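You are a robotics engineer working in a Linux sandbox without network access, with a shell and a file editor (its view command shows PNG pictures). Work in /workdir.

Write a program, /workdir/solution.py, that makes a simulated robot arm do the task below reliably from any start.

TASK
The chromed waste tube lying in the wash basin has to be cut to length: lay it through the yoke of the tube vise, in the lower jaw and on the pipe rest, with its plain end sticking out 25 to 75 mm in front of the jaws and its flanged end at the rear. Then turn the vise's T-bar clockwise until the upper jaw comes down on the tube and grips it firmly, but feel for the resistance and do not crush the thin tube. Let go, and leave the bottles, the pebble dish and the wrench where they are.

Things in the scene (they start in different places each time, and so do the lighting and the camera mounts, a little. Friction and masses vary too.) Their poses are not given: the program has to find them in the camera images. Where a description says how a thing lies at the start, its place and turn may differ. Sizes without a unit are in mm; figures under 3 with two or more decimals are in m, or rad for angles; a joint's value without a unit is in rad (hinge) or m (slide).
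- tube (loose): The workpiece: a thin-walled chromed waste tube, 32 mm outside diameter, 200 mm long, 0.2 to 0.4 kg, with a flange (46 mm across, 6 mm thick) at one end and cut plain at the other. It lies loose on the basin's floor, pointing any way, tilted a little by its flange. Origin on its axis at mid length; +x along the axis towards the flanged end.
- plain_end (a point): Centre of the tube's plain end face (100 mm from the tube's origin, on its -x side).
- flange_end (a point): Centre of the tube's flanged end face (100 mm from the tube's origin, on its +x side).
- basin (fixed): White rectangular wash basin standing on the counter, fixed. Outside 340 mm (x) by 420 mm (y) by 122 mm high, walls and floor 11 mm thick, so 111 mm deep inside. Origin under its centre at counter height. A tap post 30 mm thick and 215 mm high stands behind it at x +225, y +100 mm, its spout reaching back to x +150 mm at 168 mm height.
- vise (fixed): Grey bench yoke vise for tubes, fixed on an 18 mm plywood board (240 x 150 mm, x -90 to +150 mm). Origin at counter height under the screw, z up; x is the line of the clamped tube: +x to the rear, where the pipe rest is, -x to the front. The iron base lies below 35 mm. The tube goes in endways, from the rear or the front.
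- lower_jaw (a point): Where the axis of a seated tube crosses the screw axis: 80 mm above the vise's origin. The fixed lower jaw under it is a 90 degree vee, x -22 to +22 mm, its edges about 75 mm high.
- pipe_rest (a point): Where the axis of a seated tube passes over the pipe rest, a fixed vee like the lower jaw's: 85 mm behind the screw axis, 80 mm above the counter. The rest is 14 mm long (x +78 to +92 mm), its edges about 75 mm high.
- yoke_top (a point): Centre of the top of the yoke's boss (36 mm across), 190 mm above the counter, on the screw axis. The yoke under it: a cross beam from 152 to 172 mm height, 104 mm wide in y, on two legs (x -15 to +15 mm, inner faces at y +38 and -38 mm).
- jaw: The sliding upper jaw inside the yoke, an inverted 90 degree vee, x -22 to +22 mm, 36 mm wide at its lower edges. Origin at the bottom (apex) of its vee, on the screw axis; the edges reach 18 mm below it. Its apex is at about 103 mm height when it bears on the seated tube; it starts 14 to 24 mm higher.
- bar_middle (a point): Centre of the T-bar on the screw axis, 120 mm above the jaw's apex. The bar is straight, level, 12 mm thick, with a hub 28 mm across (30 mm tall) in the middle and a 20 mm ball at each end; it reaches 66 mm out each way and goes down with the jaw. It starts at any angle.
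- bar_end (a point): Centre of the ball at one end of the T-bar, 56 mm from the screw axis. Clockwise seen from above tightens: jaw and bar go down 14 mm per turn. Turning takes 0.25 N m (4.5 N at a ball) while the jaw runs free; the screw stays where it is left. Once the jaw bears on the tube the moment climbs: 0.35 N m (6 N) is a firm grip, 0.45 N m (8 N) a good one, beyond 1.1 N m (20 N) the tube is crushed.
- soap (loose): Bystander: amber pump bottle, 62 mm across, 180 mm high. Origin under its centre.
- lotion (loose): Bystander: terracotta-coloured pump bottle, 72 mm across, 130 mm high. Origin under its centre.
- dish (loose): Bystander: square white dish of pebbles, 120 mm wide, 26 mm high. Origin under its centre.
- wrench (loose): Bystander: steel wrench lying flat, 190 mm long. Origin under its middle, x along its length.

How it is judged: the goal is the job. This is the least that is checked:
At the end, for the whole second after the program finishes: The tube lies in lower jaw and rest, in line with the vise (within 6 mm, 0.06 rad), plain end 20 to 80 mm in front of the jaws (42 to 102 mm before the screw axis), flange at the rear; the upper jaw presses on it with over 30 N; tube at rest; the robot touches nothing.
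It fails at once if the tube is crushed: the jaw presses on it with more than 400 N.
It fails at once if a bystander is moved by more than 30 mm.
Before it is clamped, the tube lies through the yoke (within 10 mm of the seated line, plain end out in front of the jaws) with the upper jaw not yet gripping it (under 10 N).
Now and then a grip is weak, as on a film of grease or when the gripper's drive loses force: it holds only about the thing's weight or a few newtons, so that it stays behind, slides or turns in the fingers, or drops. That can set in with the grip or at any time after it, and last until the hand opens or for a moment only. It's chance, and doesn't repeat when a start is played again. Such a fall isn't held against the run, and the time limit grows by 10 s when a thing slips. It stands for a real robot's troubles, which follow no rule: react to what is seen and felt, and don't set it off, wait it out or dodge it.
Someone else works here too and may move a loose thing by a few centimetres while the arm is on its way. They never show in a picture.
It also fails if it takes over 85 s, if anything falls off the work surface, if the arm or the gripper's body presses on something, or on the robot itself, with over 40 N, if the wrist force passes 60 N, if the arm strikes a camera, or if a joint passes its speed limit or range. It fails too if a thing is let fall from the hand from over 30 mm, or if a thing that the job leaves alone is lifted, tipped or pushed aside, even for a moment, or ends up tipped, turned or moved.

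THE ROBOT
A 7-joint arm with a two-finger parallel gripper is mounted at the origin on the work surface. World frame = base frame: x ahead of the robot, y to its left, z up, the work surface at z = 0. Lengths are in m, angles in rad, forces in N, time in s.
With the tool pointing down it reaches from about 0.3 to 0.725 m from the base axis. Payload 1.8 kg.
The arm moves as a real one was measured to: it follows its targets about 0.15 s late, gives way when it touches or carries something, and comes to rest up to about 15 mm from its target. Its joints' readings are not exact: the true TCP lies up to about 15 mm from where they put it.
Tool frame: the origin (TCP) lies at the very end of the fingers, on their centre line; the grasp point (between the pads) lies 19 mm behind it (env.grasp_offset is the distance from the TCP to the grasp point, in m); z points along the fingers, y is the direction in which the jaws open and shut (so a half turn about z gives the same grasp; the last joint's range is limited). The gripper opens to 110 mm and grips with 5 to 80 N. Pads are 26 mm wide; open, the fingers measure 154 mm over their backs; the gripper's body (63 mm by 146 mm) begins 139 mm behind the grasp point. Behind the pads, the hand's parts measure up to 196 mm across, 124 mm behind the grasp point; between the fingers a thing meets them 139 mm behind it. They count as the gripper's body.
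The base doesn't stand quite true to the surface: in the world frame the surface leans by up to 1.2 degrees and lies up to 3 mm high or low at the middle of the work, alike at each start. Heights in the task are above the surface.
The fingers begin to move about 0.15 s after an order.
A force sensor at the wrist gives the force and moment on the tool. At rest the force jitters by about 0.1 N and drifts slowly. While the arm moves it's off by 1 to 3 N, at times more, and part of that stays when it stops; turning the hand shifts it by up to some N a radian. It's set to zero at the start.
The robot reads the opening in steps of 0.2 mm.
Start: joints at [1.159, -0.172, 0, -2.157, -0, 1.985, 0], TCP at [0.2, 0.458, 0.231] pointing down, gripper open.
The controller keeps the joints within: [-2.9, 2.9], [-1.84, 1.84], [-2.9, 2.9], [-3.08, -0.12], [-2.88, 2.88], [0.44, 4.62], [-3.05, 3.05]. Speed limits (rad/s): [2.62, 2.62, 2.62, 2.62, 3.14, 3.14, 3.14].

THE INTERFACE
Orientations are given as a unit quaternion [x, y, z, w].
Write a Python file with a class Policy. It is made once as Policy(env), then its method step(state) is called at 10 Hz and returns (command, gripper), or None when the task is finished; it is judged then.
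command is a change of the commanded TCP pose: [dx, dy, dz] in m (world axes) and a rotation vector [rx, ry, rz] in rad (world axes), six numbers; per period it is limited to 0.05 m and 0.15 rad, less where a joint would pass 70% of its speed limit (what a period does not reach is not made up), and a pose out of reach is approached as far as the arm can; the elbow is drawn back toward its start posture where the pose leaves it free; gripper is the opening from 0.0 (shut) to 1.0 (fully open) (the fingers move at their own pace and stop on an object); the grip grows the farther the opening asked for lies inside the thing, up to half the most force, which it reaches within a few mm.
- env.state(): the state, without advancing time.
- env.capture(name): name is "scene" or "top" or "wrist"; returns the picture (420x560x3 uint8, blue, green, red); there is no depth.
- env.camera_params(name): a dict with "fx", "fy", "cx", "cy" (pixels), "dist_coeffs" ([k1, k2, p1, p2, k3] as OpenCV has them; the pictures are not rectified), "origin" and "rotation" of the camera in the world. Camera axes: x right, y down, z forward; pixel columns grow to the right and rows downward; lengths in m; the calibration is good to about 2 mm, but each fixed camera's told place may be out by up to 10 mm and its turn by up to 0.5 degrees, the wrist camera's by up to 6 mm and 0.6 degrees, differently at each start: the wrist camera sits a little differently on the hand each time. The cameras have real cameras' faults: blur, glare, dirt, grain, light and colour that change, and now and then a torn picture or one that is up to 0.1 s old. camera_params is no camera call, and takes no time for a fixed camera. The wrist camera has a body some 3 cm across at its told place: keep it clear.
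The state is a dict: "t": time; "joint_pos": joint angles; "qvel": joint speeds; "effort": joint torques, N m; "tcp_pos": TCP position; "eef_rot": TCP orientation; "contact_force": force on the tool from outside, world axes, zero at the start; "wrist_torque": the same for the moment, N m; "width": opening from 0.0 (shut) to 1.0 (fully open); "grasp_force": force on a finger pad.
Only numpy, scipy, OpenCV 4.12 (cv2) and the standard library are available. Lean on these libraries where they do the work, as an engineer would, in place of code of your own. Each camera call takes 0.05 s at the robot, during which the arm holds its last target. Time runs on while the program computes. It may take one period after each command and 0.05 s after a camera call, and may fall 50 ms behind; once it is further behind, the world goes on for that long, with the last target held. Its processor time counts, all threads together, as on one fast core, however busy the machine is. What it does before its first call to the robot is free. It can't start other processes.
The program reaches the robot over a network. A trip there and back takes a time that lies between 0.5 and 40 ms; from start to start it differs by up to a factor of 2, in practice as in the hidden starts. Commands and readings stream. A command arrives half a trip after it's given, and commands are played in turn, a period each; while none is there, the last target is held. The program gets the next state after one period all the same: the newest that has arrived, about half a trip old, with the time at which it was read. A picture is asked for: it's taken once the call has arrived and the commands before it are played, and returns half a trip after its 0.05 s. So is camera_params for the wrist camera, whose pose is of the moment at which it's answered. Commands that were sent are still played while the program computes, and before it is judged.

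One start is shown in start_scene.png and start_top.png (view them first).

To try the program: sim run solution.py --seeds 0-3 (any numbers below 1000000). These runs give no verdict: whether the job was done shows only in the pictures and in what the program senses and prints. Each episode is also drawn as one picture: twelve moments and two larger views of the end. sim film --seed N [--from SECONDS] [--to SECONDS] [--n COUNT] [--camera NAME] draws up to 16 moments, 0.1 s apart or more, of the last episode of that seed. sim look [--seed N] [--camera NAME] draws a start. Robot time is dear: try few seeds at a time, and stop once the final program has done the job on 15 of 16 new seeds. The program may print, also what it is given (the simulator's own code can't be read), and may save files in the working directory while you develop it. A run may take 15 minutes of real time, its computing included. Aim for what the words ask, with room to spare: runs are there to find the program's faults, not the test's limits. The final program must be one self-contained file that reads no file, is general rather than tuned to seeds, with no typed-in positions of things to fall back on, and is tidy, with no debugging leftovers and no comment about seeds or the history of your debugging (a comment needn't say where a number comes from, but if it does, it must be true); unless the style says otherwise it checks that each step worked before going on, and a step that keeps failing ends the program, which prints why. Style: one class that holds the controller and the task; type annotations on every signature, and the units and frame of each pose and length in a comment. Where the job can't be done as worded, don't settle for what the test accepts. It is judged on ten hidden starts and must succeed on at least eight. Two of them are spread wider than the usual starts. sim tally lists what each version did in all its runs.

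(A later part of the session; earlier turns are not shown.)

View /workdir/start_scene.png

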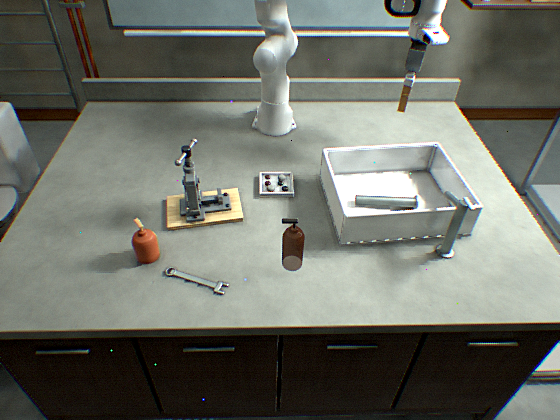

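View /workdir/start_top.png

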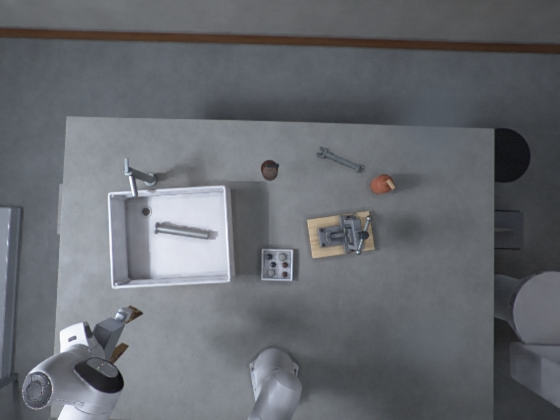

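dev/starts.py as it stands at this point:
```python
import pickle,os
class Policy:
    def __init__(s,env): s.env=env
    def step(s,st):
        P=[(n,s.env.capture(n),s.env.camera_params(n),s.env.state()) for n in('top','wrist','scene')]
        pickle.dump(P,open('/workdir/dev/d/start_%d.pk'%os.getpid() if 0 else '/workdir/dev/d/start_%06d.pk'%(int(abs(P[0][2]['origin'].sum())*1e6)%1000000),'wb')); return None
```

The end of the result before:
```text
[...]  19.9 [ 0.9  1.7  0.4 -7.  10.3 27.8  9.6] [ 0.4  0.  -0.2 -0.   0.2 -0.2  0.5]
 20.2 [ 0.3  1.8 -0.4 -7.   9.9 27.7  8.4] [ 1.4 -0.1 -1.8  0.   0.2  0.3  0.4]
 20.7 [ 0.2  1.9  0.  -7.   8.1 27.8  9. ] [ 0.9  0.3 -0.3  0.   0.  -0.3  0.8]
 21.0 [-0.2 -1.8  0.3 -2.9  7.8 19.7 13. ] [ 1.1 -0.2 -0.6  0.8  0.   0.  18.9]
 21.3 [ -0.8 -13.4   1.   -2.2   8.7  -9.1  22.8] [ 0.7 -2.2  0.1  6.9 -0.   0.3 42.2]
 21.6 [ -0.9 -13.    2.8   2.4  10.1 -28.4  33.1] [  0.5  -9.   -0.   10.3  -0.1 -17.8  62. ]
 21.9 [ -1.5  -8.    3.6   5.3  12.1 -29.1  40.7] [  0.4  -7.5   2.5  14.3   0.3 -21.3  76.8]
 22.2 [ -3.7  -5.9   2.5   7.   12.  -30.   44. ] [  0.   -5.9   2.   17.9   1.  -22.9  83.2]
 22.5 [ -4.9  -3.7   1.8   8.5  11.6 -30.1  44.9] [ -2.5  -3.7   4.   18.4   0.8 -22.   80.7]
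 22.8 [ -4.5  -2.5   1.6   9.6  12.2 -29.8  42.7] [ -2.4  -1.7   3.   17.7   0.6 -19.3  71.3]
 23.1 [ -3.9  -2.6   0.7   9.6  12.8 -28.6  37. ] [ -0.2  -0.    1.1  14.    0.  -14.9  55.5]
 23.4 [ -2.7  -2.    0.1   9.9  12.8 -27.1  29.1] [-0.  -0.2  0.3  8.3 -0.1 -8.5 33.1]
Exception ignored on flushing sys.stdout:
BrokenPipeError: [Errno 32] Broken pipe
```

```bash
cd /workdir; cat > dev/vision.py <<'E'
"""Lay the waste tube in the yoke vise and clamp it.

Units are m, rad, s, N and N m. Frames:
  world  the robot's base frame as the joint readings have it, z up;
  tool   origin at the TCP, z along the fingers, y across the jaws, x towards the wrist camera;
  vise   origin at counter height under the screw, x to the rear, z up;
  tube   origin on the axis at mid length, x towards the flange.
A "place" is [x, y, z, yaw] of a level frame in the world.
"""
from collections import deque
from types import SimpleNamespace
from typing import Any, Callable, Generator, Iterable, Optional, Sequence

import cv2
import numpy as np
from scipy.ndimage import map_coordinates
from scipy.optimize import minimize
from scipy.spatial.transform import Rotation

Array = np.ndarray
# A picture without lens distortion: image (BGR), K (pixels), origin (m, world), axes (camera to world).
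View = SimpleNamespace
# An outline: points (n x 3, m, world) and the direction of the outline at each of them (n x 3).
Outline = tuple[Array, Array]
# A piece of the task: yields one pose command per period.
Steps = Generator[Array, None, Any]

UP = np.array([0.0, 0.0, 1.0])

# Tube (m, tube frame).
TUBE_RADIUS, TUBE_HALF, FLANGE_RADIUS, FLANGE_THICK = 0.016, 0.100, 0.023, 0.006
LYING_HEIGHT = 0.0196  # of the origin above the floor that the tube lies on
LYING_PITCH = 0.036  # rad, plain end down
# Basin (m, basin frame).
BASIN_HALF = np.array([0.170, 0.210])
BASIN_WALL, BASIN_HEIGHT = 0.011, 0.122
# Vise (m, vise frame).
BOARD_FRONT, BOARD_REAR, BOARD_HALF, BOARD_TOP = -0.090, 0.150, 0.075, 0.018
JAW_HALF, SEAT_HEIGHT, REST_END = 0.022, 0.080, 0.092
BAR_CLAMPED = 0.223  # height of the T-bar with the jaw on the tube
BAR_OPEN = 0.242  # middle of its range of heights at the start
BALL_ARM, BALL_RADIUS, BAR_RADIUS, HUB_RADIUS, HUB_HALF = 0.056, 0.010, 0.006, 0.014, 0.015
SCREW_LEAD = 0.014 / (2 * np.pi)  # m per rad
# Gripper (m, tool frame).
FULL_OPENING, PAD_HALF = 0.110, 0.013


# ---------------------------------------------------------------- geometry

def heading(yaw: float) -> Array:
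    """Level unit vector (world) at a yaw in rad."""
    return np.array([np.cos(yaw), np.sin(yaw), 0.0])


def wrap(angle: float) -> float:
    """The angle (rad) brought into -pi..pi."""
    return (angle + np.pi) % (2 * np.pi) - np.pi


def turn_about_z(yaw: float) -> Array:
    """Rotation matrix of a yaw in rad."""
    c, s = np.cos(yaw), np.sin(yaw)
    return np.array([[c, -s, 0.0], [s, c, 0.0], [0.0, 0.0, 1.0]])


def to_world(place: Array, local: Sequence) -> Array:
    """Points (m) of the frame at a place, in the world."""
    return place[:3] + np.asarray(local) @ turn_about_z(place[3]).T


def to_local(place: Array, world: Array) -> Array:
    """World points (m) in the frame at a place."""
    return (world - place[:3]) @ turn_about_z(place[3])


def project(view: View, points: Array) -> Array:
    """Pixels (column, row) of world points (m)."""
    rays = (points - view.origin) @ view.axes @ view.K.T
    return rays[..., :2] / rays[..., 2:]


def segment(start: Sequence, end: Sequence, count: int) -> Outline:
    """A straight outline between two points (m)."""
    start, span = np.asarray(start), np.subtract(end, start)
    return start + ((np.arange(count) + 0.5) / count)[:, None] * span, np.tile(span, (count, 1))


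def arc(centre: Array, u: Array, v: Array, angles: Array) -> Outline:
    """An outline on the circle about a centre (m) with radius vectors u and v (m)."""
    c, s = np.cos(angles)[:, None], np.sin(angles)[:, None]
    return centre + c * u + s * v, c * v - s * u


def join(parts: Iterable[Outline]) -> Outline:
    """Several outlines as one."""
    points, directions = zip(*parts)
    return np.concatenate(points), np.concatenate(directions)


# ---------------------------------------------------------------- image tools

def brightness(view: View) -> Array:
    """Log brightness, so that edges look alike in light and shade."""
    return np.log(cv2.cvtColor(view.image, cv2.COLOR_BGR2GRAY).astype(np.float32) + 25.0)


def yellowness(view: View) -> Array:
    """Log ratio of red and green to blue: about 0 on grey things, 0.3 or more on wood and fingers."""
    logs = np.log(view.image.astype(np.float32) + 10.0)
    tint = 0.5 * (logs[..., 1] + logs[..., 2]) - logs[..., 0]
    return tint - np.median(tint[::8, ::8])


def gradient(feature: Array, blur: float) -> Array:
    """Change of a feature image per pixel along columns and rows, after a blur in pixels."""
    smooth = cv2.GaussianBlur(feature, (0, 0), blur)
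    return np.stack([cv2.Sobel(smooth, -1, 1, 0), cv2.Sobel(smooth, -1, 0, 1)]) / 8.0


def edge_steps(view: View, slopes: Array, outline: Outline) -> tuple[Array, Array]:
    """Gradient across (rising to the outline's left) and along an outline; 0 outside the picture."""
    points, directions = outline
    pixels = project(view, points)
    along = project(view, points + 1e-3 * directions) - pixels
    along /= np.linalg.norm(along, axis=1, keepdims=True) + 1e-12
    gx, gy = (map_coordinates(slope, pixels.T[::-1], order=1) for slope in slopes)
    return gx * along[:, 1] - gy * along[:, 0], gx * along[:, 0] + gy * along[:, 1]


def edge_match(view: View, slopes: Array, outline: Outline, soft: float) -> Array:
    """Per point, up to 1 where an edge of either sign runs along the outline; `soft` is a clear gradient."""
    across, along = edge_steps(view, slopes, outline)
    return (np.abs(across) - np.abs(along)) / (np.hypot(across, along) + soft)


def maximise(score: Callable[[Array], float], start: Array, steps: Sequence[float]) -> tuple[Array, float]:
    """Local maximum of a score and its value; `steps` are the first trial steps of the parameters."""
    n = len(steps)
    result = minimize(lambda u: -score(start + u * steps), np.zeros(n), method="Nelder-Mead",
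                      options={"initial_simplex": np.vstack([np.zeros(n), np.eye(n)]) - 1 / (n + 1),
                               "xatol": 0.06, "fatol": np.inf, "maxfev": 45 * n})
    return start + result.x * steps, -result.fun


def sweep(view: View, feature: Array, centre: Array, half: float, cell: float, yaws: Array,
          respond: Callable[[Array], Array],
          allowed: Optional[Callable[[Array], Array]] = None) -> list[tuple[float, Array]]:
    """Best (score, place) for each yaw, best first, in a level square about a centre (m, world).

    The feature image is resampled on that square, `half` m each way in cells of `cell` m, with the
    columns along the yaw. `respond` scores every cell of it; `allowed` picks among world points.
    """
    n = round(half / cell)
    ticks = np.arange(-n, n + 1) * cell
    grid = np.dstack([*np.meshgrid(ticks, ticks), np.zeros((2 * n + 1, 2 * n + 1))]).astype(np.float32)
    found = []
    for yaw in yaws:
        place = np.append(centre, yaw)
        plane = np.column_stack([turn_about_z(yaw)[:, :2] * cell,
                                 to_world(place, [-n * cell, -n * cell, 0.0]) - view.origin])
        plan = cv2.warpPerspective(feature, view.K @ view.axes.T @ plane, grid.shape[:2],
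                                   flags=cv2.INTER_LINEAR | cv2.WARP_INVERSE_MAP,
                                   borderMode=cv2.BORDER_REPLICATE)
        scores = respond(plan)
        if allowed is not None:
            scores = np.where(allowed(to_world(place, grid)), scores, -1.0)
        row, column = np.unravel_index(scores.argmax(), scores.shape)
        found.append((float(scores[row, column]), np.append(to_world(place, grid[row, column]), yaw)))
    return sorted(found, key=lambda item: -item[0])


def box_mean(plan: Array, cell: float, xs: Sequence[float], ys: Sequence[float]) -> Array:
    """For each cell of a plan, the mean over the box that spans xs and ys (m) from it."""
    size = (max(1, round((xs[1] - xs[0]) / cell)) | 1, max(1, round((ys[1] - ys[0]) / cell)) | 1)
    shift = np.array([[1, 0, -sum(xs) / 2 / cell], [0, 1, -sum(ys) / 2 / cell]], np.float32)
    return cv2.warpAffine(cv2.blur(plan, size), shift, plan.shape[::-1])


# ---------------------------------------------------------------- basin

def find_basin(view: View, centre: Array, half: float) -> tuple[Array, float]:
    """Place of the basin within `half` m of a world point, by its bright rim, and the match."""
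    bright = brightness(view)
    ridges = np.minimum(cv2.morphologyEx(bright, cv2.MORPH_TOPHAT, np.ones((9, 9), np.uint8)), 0.15)
    ridges, cell = cv2.GaussianBlur(ridges, (0, 0), 1.5) / 0.15, 0.008
    a, b = BASIN_HALF - BASIN_WALL / 2

    def respond(plan: Array) -> Array:
        sides = [box_mean(plan, cell, (-a, a), (y, y)) for y in (-b, b)]
        sides += [box_mean(plan, cell, (x, x), (-b, b)) for x in (-a, a)]
        return np.mean(sides, axis=0) + np.min(sides, axis=0)

    yaws = np.arange(-np.pi / 2, np.pi / 2, 0.06)
    place = sweep(view, ridges, centre + BASIN_HEIGHT * UP, half, cell, yaws, respond)[0][1]
    corners = [(a, b, 0), (-a, b, 0), (-a, -b, 0), (a, -b, 0)]
    rim = join(segment(corners[i - 1], corners[i], 20) for i in range(4))[0]

    def score(p: Array) -> float:
        pixels = project(view, to_world(np.insert(p, 2, BASIN_HEIGHT), rim))
        return map_coordinates(ridges, pixels.T[::-1], order=1).mean()

    best, match = maximise(score, place[[0, 1, 3]], [0.006, 0.006, 0.03])
    return np.insert(best, 2, 0.0), match


# ---------------------------------------------------------------- tube

def tube_axis(yaw: float, pitch: float) -> Array:
    """Unit vector (world) towards the flange; a positive pitch (rad) raises the flange."""
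    return heading(yaw) * np.cos(pitch) + UP * np.sin(pitch)


def tube_outline(eye: Array, centre: Array, axis: Array) -> Outline:
    """Outline of the tube seen from an eye (m, world): 2 x 20 side, 8 plain end, 14 flange points."""
    offset = eye - centre
    along = offset @ axis
    distance = np.linalg.norm(offset - along * axis)
    near = (offset - along * axis) / distance
    side = np.cross(axis, near)
    plain, neck, back = (centre + x * axis for x in (-TUBE_HALF, TUBE_HALF - FLANGE_THICK, TUBE_HALF))
    sine = TUBE_RADIUS / distance
    flanks = [TUBE_RADIUS * (sine * near + sign * np.sqrt(1 - sine ** 2) * side) for sign in (-1, 1)]
    parts = [segment(plain + flank, neck - 0.006 * axis + flank, 20) for flank in flanks]
    # The outline follows the near half of an end that faces away from the eye, else the far half.
    parts.append(arc(plain, TUBE_RADIUS * near * (1 if along > -TUBE_HALF else -1), TUBE_RADIUS * side,
                     np.linspace(-1.1, 1.1, 8)))
    outer = FLANGE_RADIUS * near * (1 if along < TUBE_HALF else -1)
    parts.append(arc(back, outer, FLANGE_RADIUS * side, np.linspace(-1.3, 1.3, 8)))
    parts.append(arc(neck, -outer, FLANGE_RADIUS * side, np.array([-1.3, -1.1, -0.9, 0.9, 1.1, 1.3])))
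    return join(parts)


def tube_match(view: View, slopes: Array, centre: Array, axis: Array) -> float:
    """How well the picture's edges fit a tube at a centre (m, world) along an axis, up to 1."""
    match = edge_match(view, slopes, tube_outline(view.origin, centre, axis), 0.03)
    return 0.55 * match[:40].mean() + 0.2 * match[40:48].mean() + 0.25 * match[48:].mean()


def find_lying_tube(view: View, centre: Array, half: float,
                    allowed: Optional[Callable[[Array], Array]] = None) -> tuple[Array, float]:
    """Place of a lying tube at the height of a centre (m, world), within `half` m of it, and the match."""
    bright = brightness(view)
    cell = max(0.0025, (view.origin[2] - centre[2]) / view.K[0, 0])
    smooth = cv2.GaussianBlur(bright, (0, 0), 0.4 * cell * view.K[0, 0] / (view.origin[2] - centre[2]))

    def respond(plan: Array) -> Array:
        gx, gy = np.abs(gradient(plan, 0.5))
        lengthwise = (gy - gx) / (gx + gy + 0.04)
        r, h = TUBE_RADIUS, TUBE_HALF
        left, right = (box_mean(lengthwise, cell, (-h, h), (y, y)) for y in (-r, r))
        ends = sum(box_mean(lengthwise, cell, (x, x), (-r, r)) for x in (-h, h))
        beyond = sum(box_mean(lengthwise, cell, (x - 0.01, x + 0.01), (-r, r)) for x in (-h - 0.02, h + 0.02))
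        body = box_mean(lengthwise, cell, (-h, h), (-r, r))
        return np.minimum(left, right) + body - 0.3 * ends - 0.3 * np.maximum(beyond, 0)

    rough = sweep(view, smooth, centre, half + 0.13, cell, np.arange(0, np.pi, 0.08), respond, allowed)[0][1]
    slopes = gradient(bright, 0.8)

    def score(p: Array) -> float:
        return tube_match(view, slopes, to_world(rough, [p[0], p[1], 0.0]), tube_axis(p[2], LYING_PITCH))

    fits = [maximise(score, np.array([x, 0.0, rough[3] + flip]), [0.004, 0.002, 0.03])
            for flip in (0.0, np.pi) for x in (-0.004, 0.004)]
    best, match = max(fits, key=lambda fit: fit[1])
    find_lying_tube.dbg = [round(f[1], 2) for f in fits]
    return np.append(to_world(rough, [best[0], best[1], 0.0]), wrap(best[2])), match


# ---------------------------------------------------------------- vise

def find_vise(view: View, centre: Array, half: float) -> tuple[Array, float]:
    """Rough place of the vise within `half` m of a world point, by its plywood board, and the match."""
    wood, cell = np.clip(yellowness(view) / 0.25, 0, 1), 0.008
    a, b, rim = (BOARD_REAR - BOARD_FRONT) / 2, BOARD_HALF, 0.025

    def respond(plan: Array) -> Array:
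        board = box_mean(plan, cell, (-a, a), (-b, b))
        return 2 * board - 1.5 * box_mean(plan, cell, (-a - rim, a + rim), (-b - rim, b + rim))

    middle = sweep(view, wood, centre + BOARD_TOP * UP, half, cell, np.arange(0, np.pi, 0.1), respond)[0][1]
    shift = (BOARD_REAR + BOARD_FRONT) / 2
    # The wood is bare along the board's edges behind the yoke, and covered by the yoke's foot in front.
    bare = join(segment((0.045, y, BOARD_TOP), (0.14, y, BOARD_TOP), 8) for y in (-0.055, 0.055))[0]
    covered = join(segment((x, -0.06, 0.03), (x, 0.06, 0.03), 8) for x in (-0.015, 0.015))[0]
    options = []
    for yaw in (middle[3], middle[3] + np.pi):
        place = np.append(middle[:3] - shift * heading(yaw) - BOARD_TOP * UP, wrap(yaw))
        seen = [map_coordinates(wood, project(view, to_world(place, points)).T[::-1], order=1).mean()
                for points in (bare, covered)]
        options.append((seen[0] - seen[1], place))
    find_vise.dbg = [round(o[0], 2) for o in options]
    return fit_board(view, max(options, key=lambda option: option[0])[1], False)


def board_outline(eye: Array) -> Outline:
    """The board's outline clear of the yoke (m, vise frame) from an eye in that frame; wood to its left."""
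    left, right, rear = (BOARD_TOP * float(hidden) for hidden in
                         (eye[1] < BOARD_HALF, eye[1] > -BOARD_HALF, eye[0] < BOARD_REAR))
    b, x0, x1 = BOARD_HALF, 0.035, BOARD_REAR - 0.005
    return join([segment((x0, -b, right), (x1, -b, right), 20), segment((x1, b, left), (x0, b, left), 20),
                 segment((BOARD_REAR, -b + 0.005, rear), (BOARD_REAR, b - 0.005, rear), 20)])


def fit_board(view: View, guess: Array, with_height: bool) -> tuple[Array, float]:
    """Place of the vise refined on the edges of its board, and the match (up to 1)."""
    wood = yellowness(view)
    points, directions = board_outline(to_local(guess, view.origin))
    pixel = np.linalg.norm(view.origin - guess[:3]) / view.K[0, 0]  # m
    free = [0, 1, 2, 3] if with_height else [0, 1, 3]
    place, match = guess.copy(), 0.0
    for blur in (4.0, 1.2) if with_height else (2.0, 1.0):
        slopes = gradient(wood, blur) * blur

        def score(p: Array) -> float:
            place[free] = p
            outline = to_world(place, points), directions @ turn_about_z(place[3]).T
            return np.tanh(edge_steps(view, slopes, outline)[0] / 0.12).mean()

        steps = np.array([pixel, pixel, 2 * pixel, pixel / 0.08]) * blur
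        place[free], match = maximise(score, place[free], steps[free])
    return place, match


def bar_outline(eye: Array, bar: Array) -> Outline:
    """Outline of the T-bar at a place, seen from above: 12 hub, 20 ball and 16 rod points."""
    along, side = heading(bar[3]), heading(bar[3] + np.pi / 2)
    ring = np.linspace(0.6, np.pi - 0.6, 6)
    parts = [arc(bar[:3] + HUB_HALF * UP, HUB_RADIUS * along, HUB_RADIUS * side, np.append(ring, -ring))]
    rods = []
    for out in (along, -along):
        ball = bar[:3] + BALL_ARM * out
        across = np.cross(eye - ball, out)
        across /= np.linalg.norm(across)
        outward = np.cross(across, eye - ball)
        outward /= np.linalg.norm(outward)
        parts.append(arc(ball, BALL_RADIUS * outward, BALL_RADIUS * across, np.linspace(-2.1, 2.1, 10)))
        rods += [segment(bar[:3] + 0.02 * out + shift, bar[:3] + 0.045 * out + shift, 4)
                 for shift in (BAR_RADIUS * across, -BAR_RADIUS * across)]
    return join(parts + rods)


def find_bar(view: View, guess: Array) -> tuple[Array, float]:
    """Place of the T-bar near a guess of its middle (m, world), and the match (up to 1)."""
    bright = brightness(view)
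    cell = 0.0015

    def respond(plan: Array) -> Array:
        return box_mean(plan, cell, (-0.02, 0.02), (-0.02, 0.02)) - box_mean(plan, cell, (-0.01, 0.01), (-0.01, 0.01))

    hub = sweep(view, bright, guess + HUB_HALF * UP, 0.05, cell, np.zeros(1), respond,
                lambda p: np.linalg.norm(p[..., :2] - guess[:2], axis=-1) < 0.025)[0][1][:3] - HUB_HALF * UP
    coarse, fine = gradient(bright, 1.5), gradient(bright, 0.8)

    def score(place: Array, slopes: Array) -> float:
        return edge_match(view, slopes, bar_outline(view.origin, place), 0.03).mean()

    start = max((np.append(hub, yaw) for yaw in np.arange(0, np.pi, 0.05)), key=lambda p: score(p, coarse))
    place, _ = maximise(lambda p: score(p, coarse), start, [0.002, 0.002, 0.006, 0.04])
    return maximise(lambda p: score(p, fine), place, [0.001, 0.001, 0.004, 0.02])


# ---------------------------------------------------------------- hand

def fit_fingers(view: View, opening: float) -> tuple[Array, float]:
    """Shift (m) of the fingers from where a view given in the tool frame puts them, and the match."""
    y = opening / 2
    points, directions = join([
        segment((-PAD_HALF, -y, -0.05), (-PAD_HALF, -y, -0.003), 12),
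        segment((-0.011, -y, 0.0), (0.011, -y, 0.0), 12),
        segment((0.011, y, 0.0), (-0.011, y, 0.0), 12),
        segment((-PAD_HALF, y, -0.003), (-PAD_HALF, y, -0.05), 12)])
    orange, shift, match = yellowness(view), np.zeros(3), 0.0
    for blur in (5.0, 1.2):
        slopes = gradient(orange, blur) * blur
        shift, match = maximise(
            lambda p: np.tanh(edge_steps(view, slopes, (points + p, directions))[0] / 0.25).mean(),
            shift, np.array([0.0008, 0.0008, 0.0016]) * blur)
    return shift, match
E
cat > dev/util.py <<'E'
import sys; sys.path.insert(0,'/workdir/dev'); sys.path.insert(0,'/workdir')
import numpy as np,cv2,pickle,glob,time
from types import SimpleNamespace
from scipy.spatial.transform import Rotation as R
np.set_printoptions(precision=4,suppress=True,linewidth=180); cv2.setNumThreads(1)
def mk(im,cp):
    K=np.array([[cp['fx'],0,cp['cx']],[0,cp['fy'],cp['cy']],[0,0,1]])
    return SimpleNamespace(image=cv2.undistort(cv2.medianBlur(im,3),K,cp['dist_coeffs']),K=K,origin=np.array(cp['origin']),axes=R.from_quat(cp['rotation']).as_matrix())
def tool(v,st):
    r=R.from_quat(st['eef_rot']).as_matrix()
    return SimpleNamespace(image=v.image,K=v.K,origin=(v.origin-st['tcp_pos'])@r,axes=r.T@v.axes)
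def draw(v,ptsl,box=None,s=2):
    im=cv2.resize(v.image,None,fx=s,fy=s,interpolation=cv2.INTER_CUBIC)
    for p in ptsl:
        q=(p-v.origin)@v.axes@v.K.T; q=q[:,:2]/q[:,2:]
        for u in q: cv2.circle(im,tuple(np.round(((u+.5)*s-.5)*16).astype(int)),14,(0,0,255),-1,cv2.LINE_AA,4)
    if box: im=im[box[1]*s:box[3]*s,box[0]*s:box[2]*s]
    return im
def mont(I,n,f='/workdir/m.png'):
    I=list(I)+[I[0]*0]*(-len(I)%n); cv2.imwrite(f,np.vstack([np.hstack(I[k:k+n]) for k in range(0,len(I),n)]))
E
cat > dev/t1.py <<'E'
from util import *
from vision import *
I=[]
for f in sorted(glob.glob('/workdir/dev/d/start_*')):
    P=pickle.load(open(f,'rb')); v=mk(*P[0][1:3]); t0=time.time()
    b,mb=find_basin(v,np.array([.45,0,0]),.8); t1=time.time()
    vi,mv=find_vise(v,np.array([.45,0,0]),.7); t2=time.time()
    tu,mt=find_lying_tube(v,b[:3]+[0,0,.031],.17,lambda p:(np.abs(to_local(b,p)[...,:2])<BASIN_HALF-.03).all(-1)); t3=time.time()
    sh,mf=fit_fingers(tool(mk(*P[1][1:3]),P[1][3]),.11)
    print(b,'%.2f'%mb,vi,'%.2f'%mv,find_vise.dbg,to_local(b,tu[:3])[:2],'%.2f'%mt,np.array(find_lying_tube.dbg),np.round(np.diff([t0,t1,t2,t3]),2),sh,'%.2f'%mf)
    a,c=BASIN_HALF
    I.append(draw(v,[to_world(b,[[a,c,.122],[a,-c,.122],[-a,c,.122],[-a,-c,.122]]),to_world(vi,board_outline(to_local(vi,v.origin))[0])[::3],tube_outline(v.origin,tu[:3],tube_axis(tu[3],.036))[0][::3]],(100,150,400,310)))
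mont(I,3)
E
python3 dev/t1.py
```

View /workdir/m.png

```text
[0.4709 0.3084 0.     0.0458] 0.54 [ 0.5399 -0.3357  0.      1.6679] 0.37 [np.float32(0.91), np.float32(-0.1)] [-0.019  -0.0121] 0.47 [0.4  0.4  0.47 0.47] [0.07 0.03 0.15] [-0.0005  0.0011  0.0022] 0.22
[0.487  0.3554 0.     0.2351] 0.60 [ 0.5805 -0.2115  0.      1.4756] 0.40 [np.float32(0.93), np.float32(0.12)] [-0.0203  0.0342] 0.36 [0.36 0.36 0.32 0.32] [0.07 0.03 0.12] [-0.0023 -0.0009 -0.0036] 0.21
[ 0.4428  0.2702  0.     -0.024 ] 0.61 [ 1.4151 -0.2248  0.     -2.6974] 0.18 [np.float32(-0.48), np.float32(0.56)] [-0.0341 -0.0441] 0.48 [0.45 0.45 0.48 0.48] [0.07 0.04 0.13] [-0.0013 -0.0042 -0.0011] 0.24
[ 0.5162 -0.1601  0.      1.2504] 0.27 [ 0.4851 -0.2707  0.      1.3489] 0.19 [np.float32(0.53), np.float32(0.05)] [-0.072   0.0544] 0.35 [0.3  0.3  0.35 0.35] [0.07 0.03 0.13] [-0.0026  0.0005 -0.0032] 0.14
[-0.1297  0.6076  0.     -0.0333] 0.13 [1.343  0.3538 0.     1.5972] 0.04 [np.float32(0.01), np.float32(-0.02)] [-0.1394  0.1481] 0.12 [0.07 0.02 0.12 0.03] [0.07 0.03 0.16] [-0.0036  0.0022  0.0026] 0.21
[ 0.4824  0.3376  0.     -0.0353] 0.65 [ 0.4928 -0.2551  0.      1.3813] 0.42 [np.float32(0.98), np.float32(-0.04)] [-0.061   0.1602] 0.40 [0.36 0.36 0.4  0.4 ] [0.07 0.03 0.13] [ 0.0028 -0.0009 -0.0045] 0.25
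[ 0.4911  0.2976  0.     -0.1034] 0.63 [ 1.4204  0.1971  0.     -1.5561] 0.24 [np.float32(-0.23), np.float32(0.21)] [-0.0203  0.0296] 0.54 [0.52 0.53 0.54 0.54] [0.07 0.04 0.13] [ 0.0013 -0.0058 -0.005 ] 0.25
[0.527  0.3662 0.     0.0277] 0.55 [ 0.5788 -0.1713  0.      1.3252] 0.49 [np.float32(1.0), np.float32(0.09)] [-0.0163  0.0212] 0.58 [0.52 0.52 0.58 0.58] [0.07 0.03 0.13] [ 0.0002 -0.0035  0.0009] 0.17
[0.4875 0.3743 0.     0.1648] 0.58 [ 1.3241  0.4793  0.     -1.577 ] 0.22 [np.float32(0.06), np.float32(0.1)] [ 0.0021 -0.004 ] 0.31 [0.31 0.31 0.29 0.29] [0.07 0.03 0.13] [-0.0012  0.001  -0.0016] 0.20
[ 0.5473  0.3124  0.     -0.1944] 0.67 [ 0.4735 -0.2122  0.      1.5925] 0.48 [np.float32(1.0), np.float32(-0.03)] [0.0162 0.0356] 0.43 [0.43 0.43 0.39 0.39] [0.08 0.03 0.14] [ 0.0061 -0.0048  0.0021] 0.22
[ 0.4858  0.28    0.     -0.0323] 0.50 [ 0.5562 -0.2543  0.      1.3768] 0.41 [np.float32(0.93), np.float32(-0.05)] [-0.0154  0.0456] 0.41 [0.41 0.41 0.4  0.4 ] [0.07 0.03 0.13] [-0.0021 -0.0041  0.0033] 0.21
[ 0.5026  0.2984  0.     -0.0864] 0.60 [ 0.5773 -0.2569  0.      1.3491] 0.46 [np.float32(1.0), np.float32(0.03)] [ 0.0036 -0.0078] 0.42 [0.42 0.42 0.38 0.38] [0.08 0.04 0.14] [-0.0008  0.0009 -0.0047] 0.20
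[0.4791 0.35   0.     0.0596] 0.54 [ 0.5699 -0.2639  0.      1.5007] 0.42 [np.float32(0.91), np.float32(-0.01)] [ 0.0168 -0.0707] 0.50 [0.46 0.46 0.5  0.5 ] [0.07 0.03 0.14] [ 0.0042 -0.0006 -0.004 ] 0.19
[ 0.501   0.3775  0.     -0.0555] 0.55 [ 0.4587 -0.1557  0.     -0.2792] 0.16 [np.float32(-0.28), np.float32(-0.02)] [0.0214 0.0196] 0.35 [0.34 0.34 0.35 0.35] [0.07 0.04 0.13] [ 0.003   0.0007 -0.0014] 0.16
[ 0.5248  0.3007  0.     -0.1153] 0.66 [ 0.5929 -0.2298  0.      1.4442] 0.35 [np.float32(0.8), np.float32(0.02)] [0.0118 0.0223] 0.41 [0.41 0.41 0.4  0.4 ] [0.07 0.03 0.13] [ 0.0013  0.0033 -0.003 ] 0.24
[0.5428 0.331  0.     0.1464] 0.57 [ 0.474  -0.2374  0.      1.5725] 0.47 [np.float32(0.99), np.float32(-0.15)] [ 0.0012 -0.002 ] 0.38 [0.38 0.38 0.33 0.36] [0.07 0.03 0.13] [ 0.0011 -0.0001 -0.0023] 0.20
```

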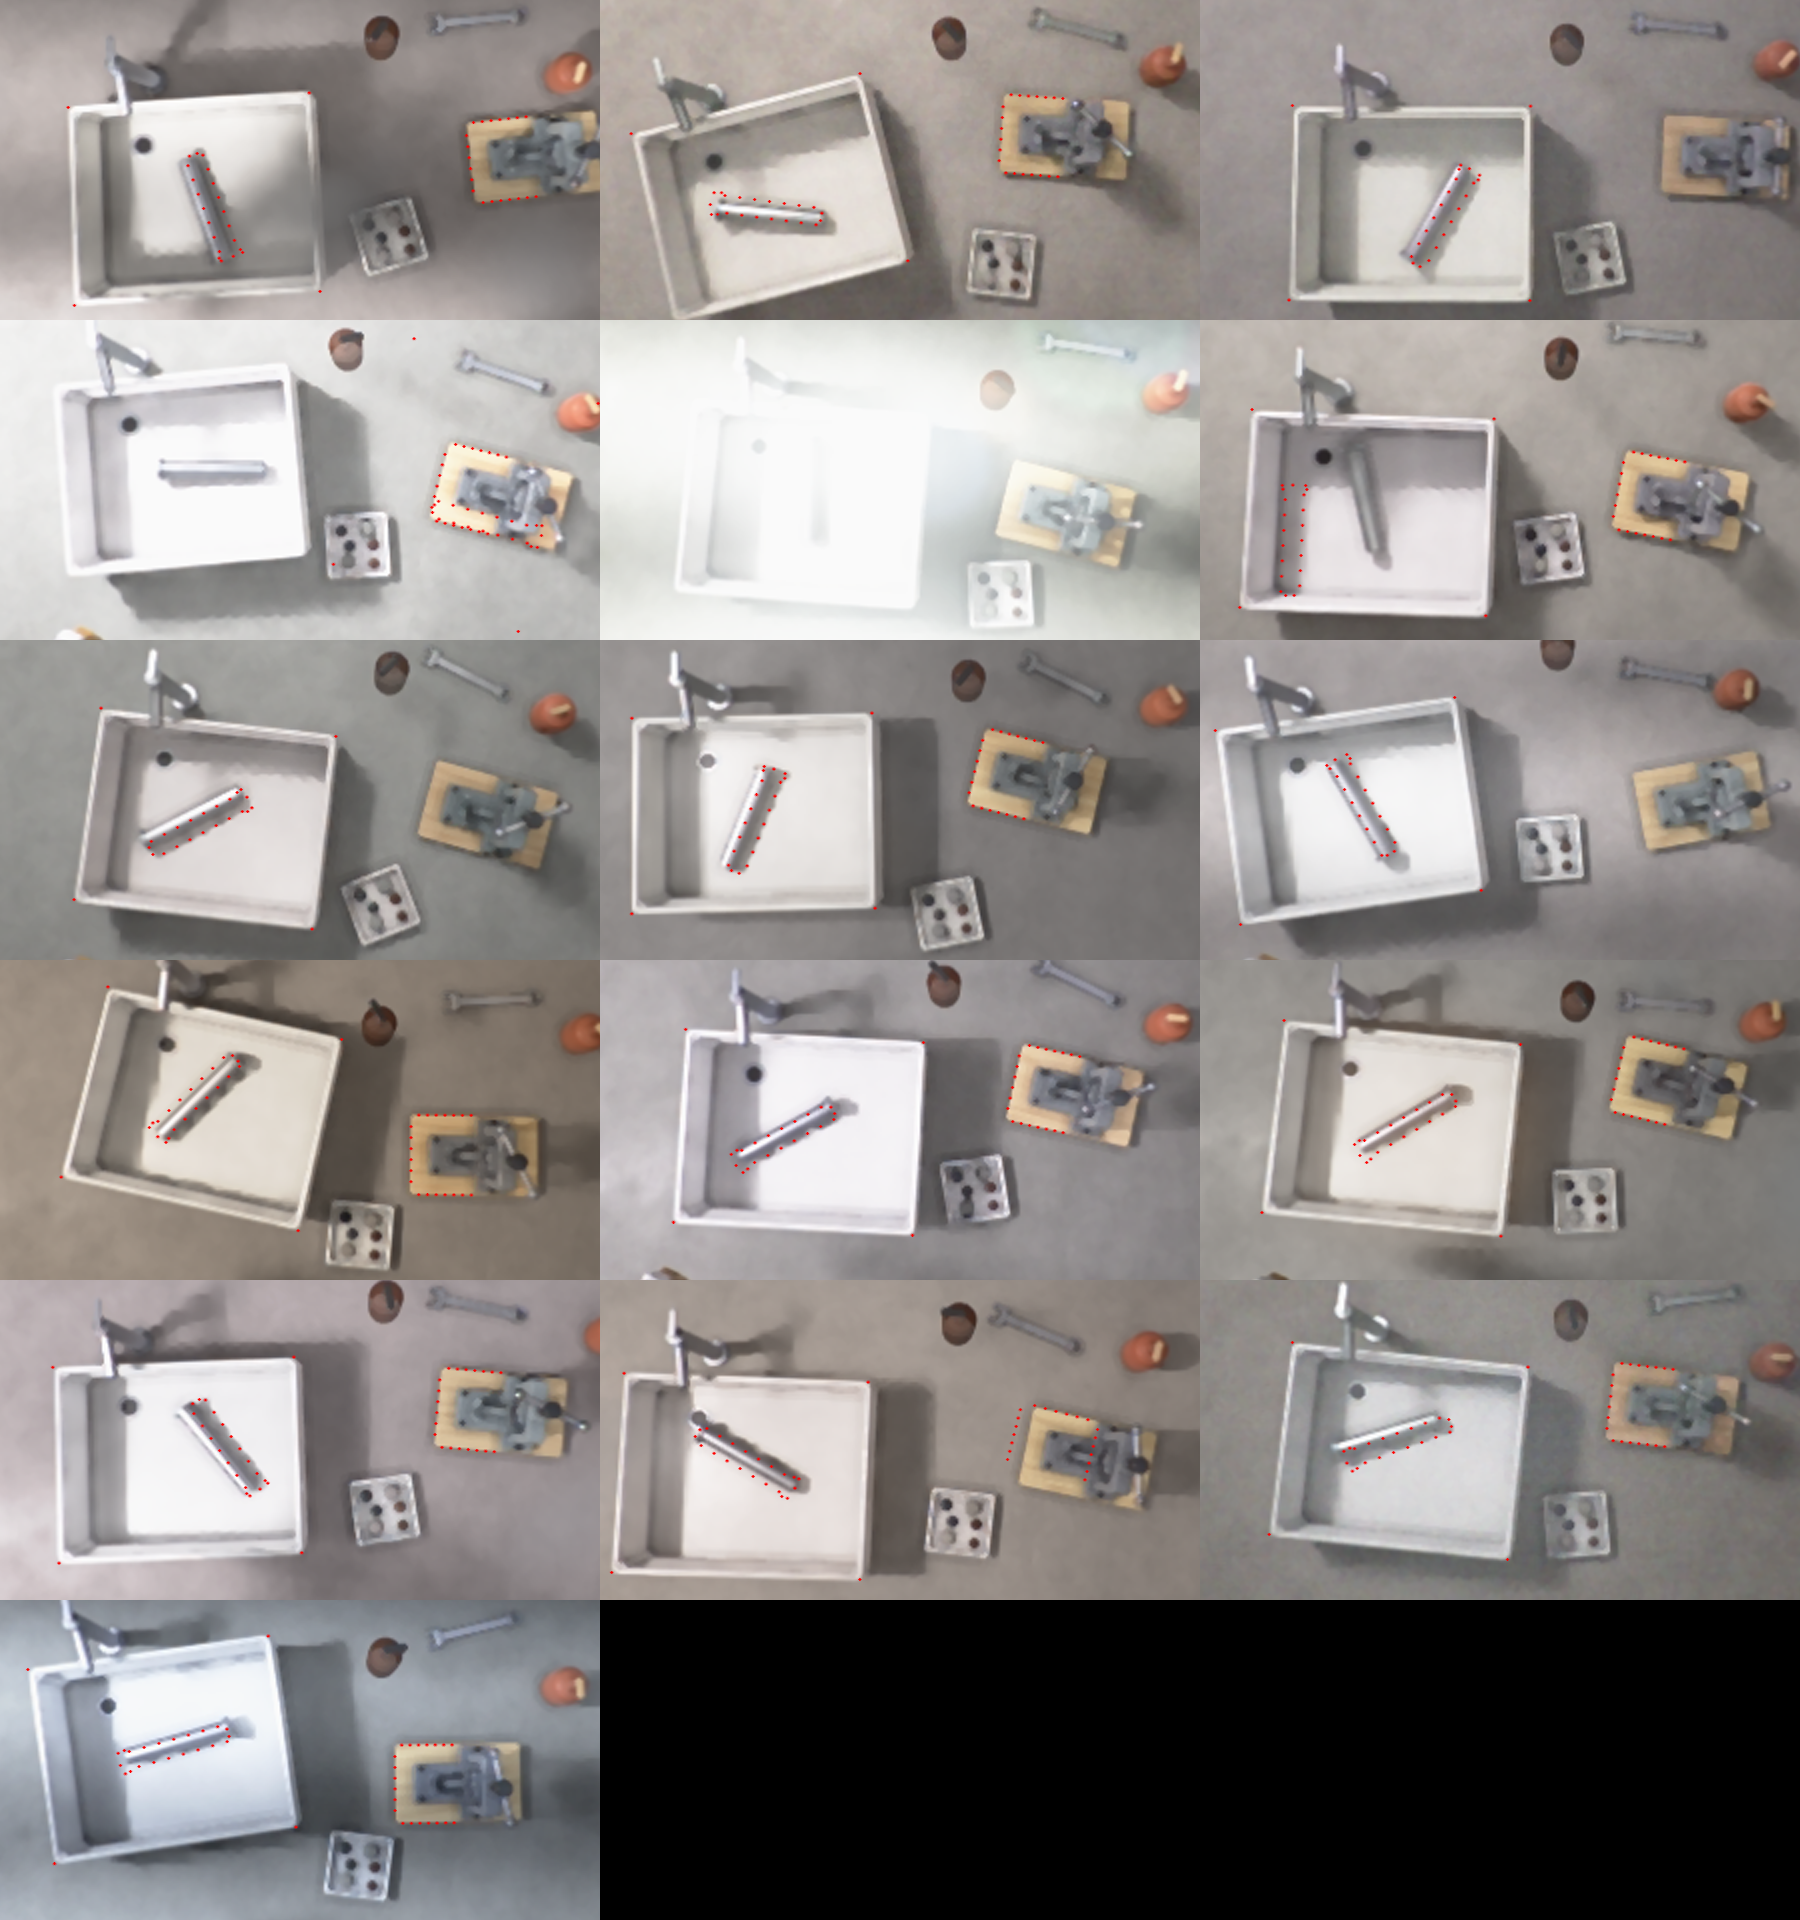

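```bash
cd /workdir; cat > dev/t2.py <<'E'
from util import *
F=[pickle.load(open(f,'rb')) for f in sorted(glob.glob('/workdir/dev/d/start_*'))]
mont([P[2][1][60:340,40:540] for P in F],4)
mont([cv2.resize(P[1][1],None,fx=.85,fy=.85) for P in F],4,'/workdir/m2.png')
E
python3 dev/t2.py
```

View /workdir/m.png

View /workdir/m2.png

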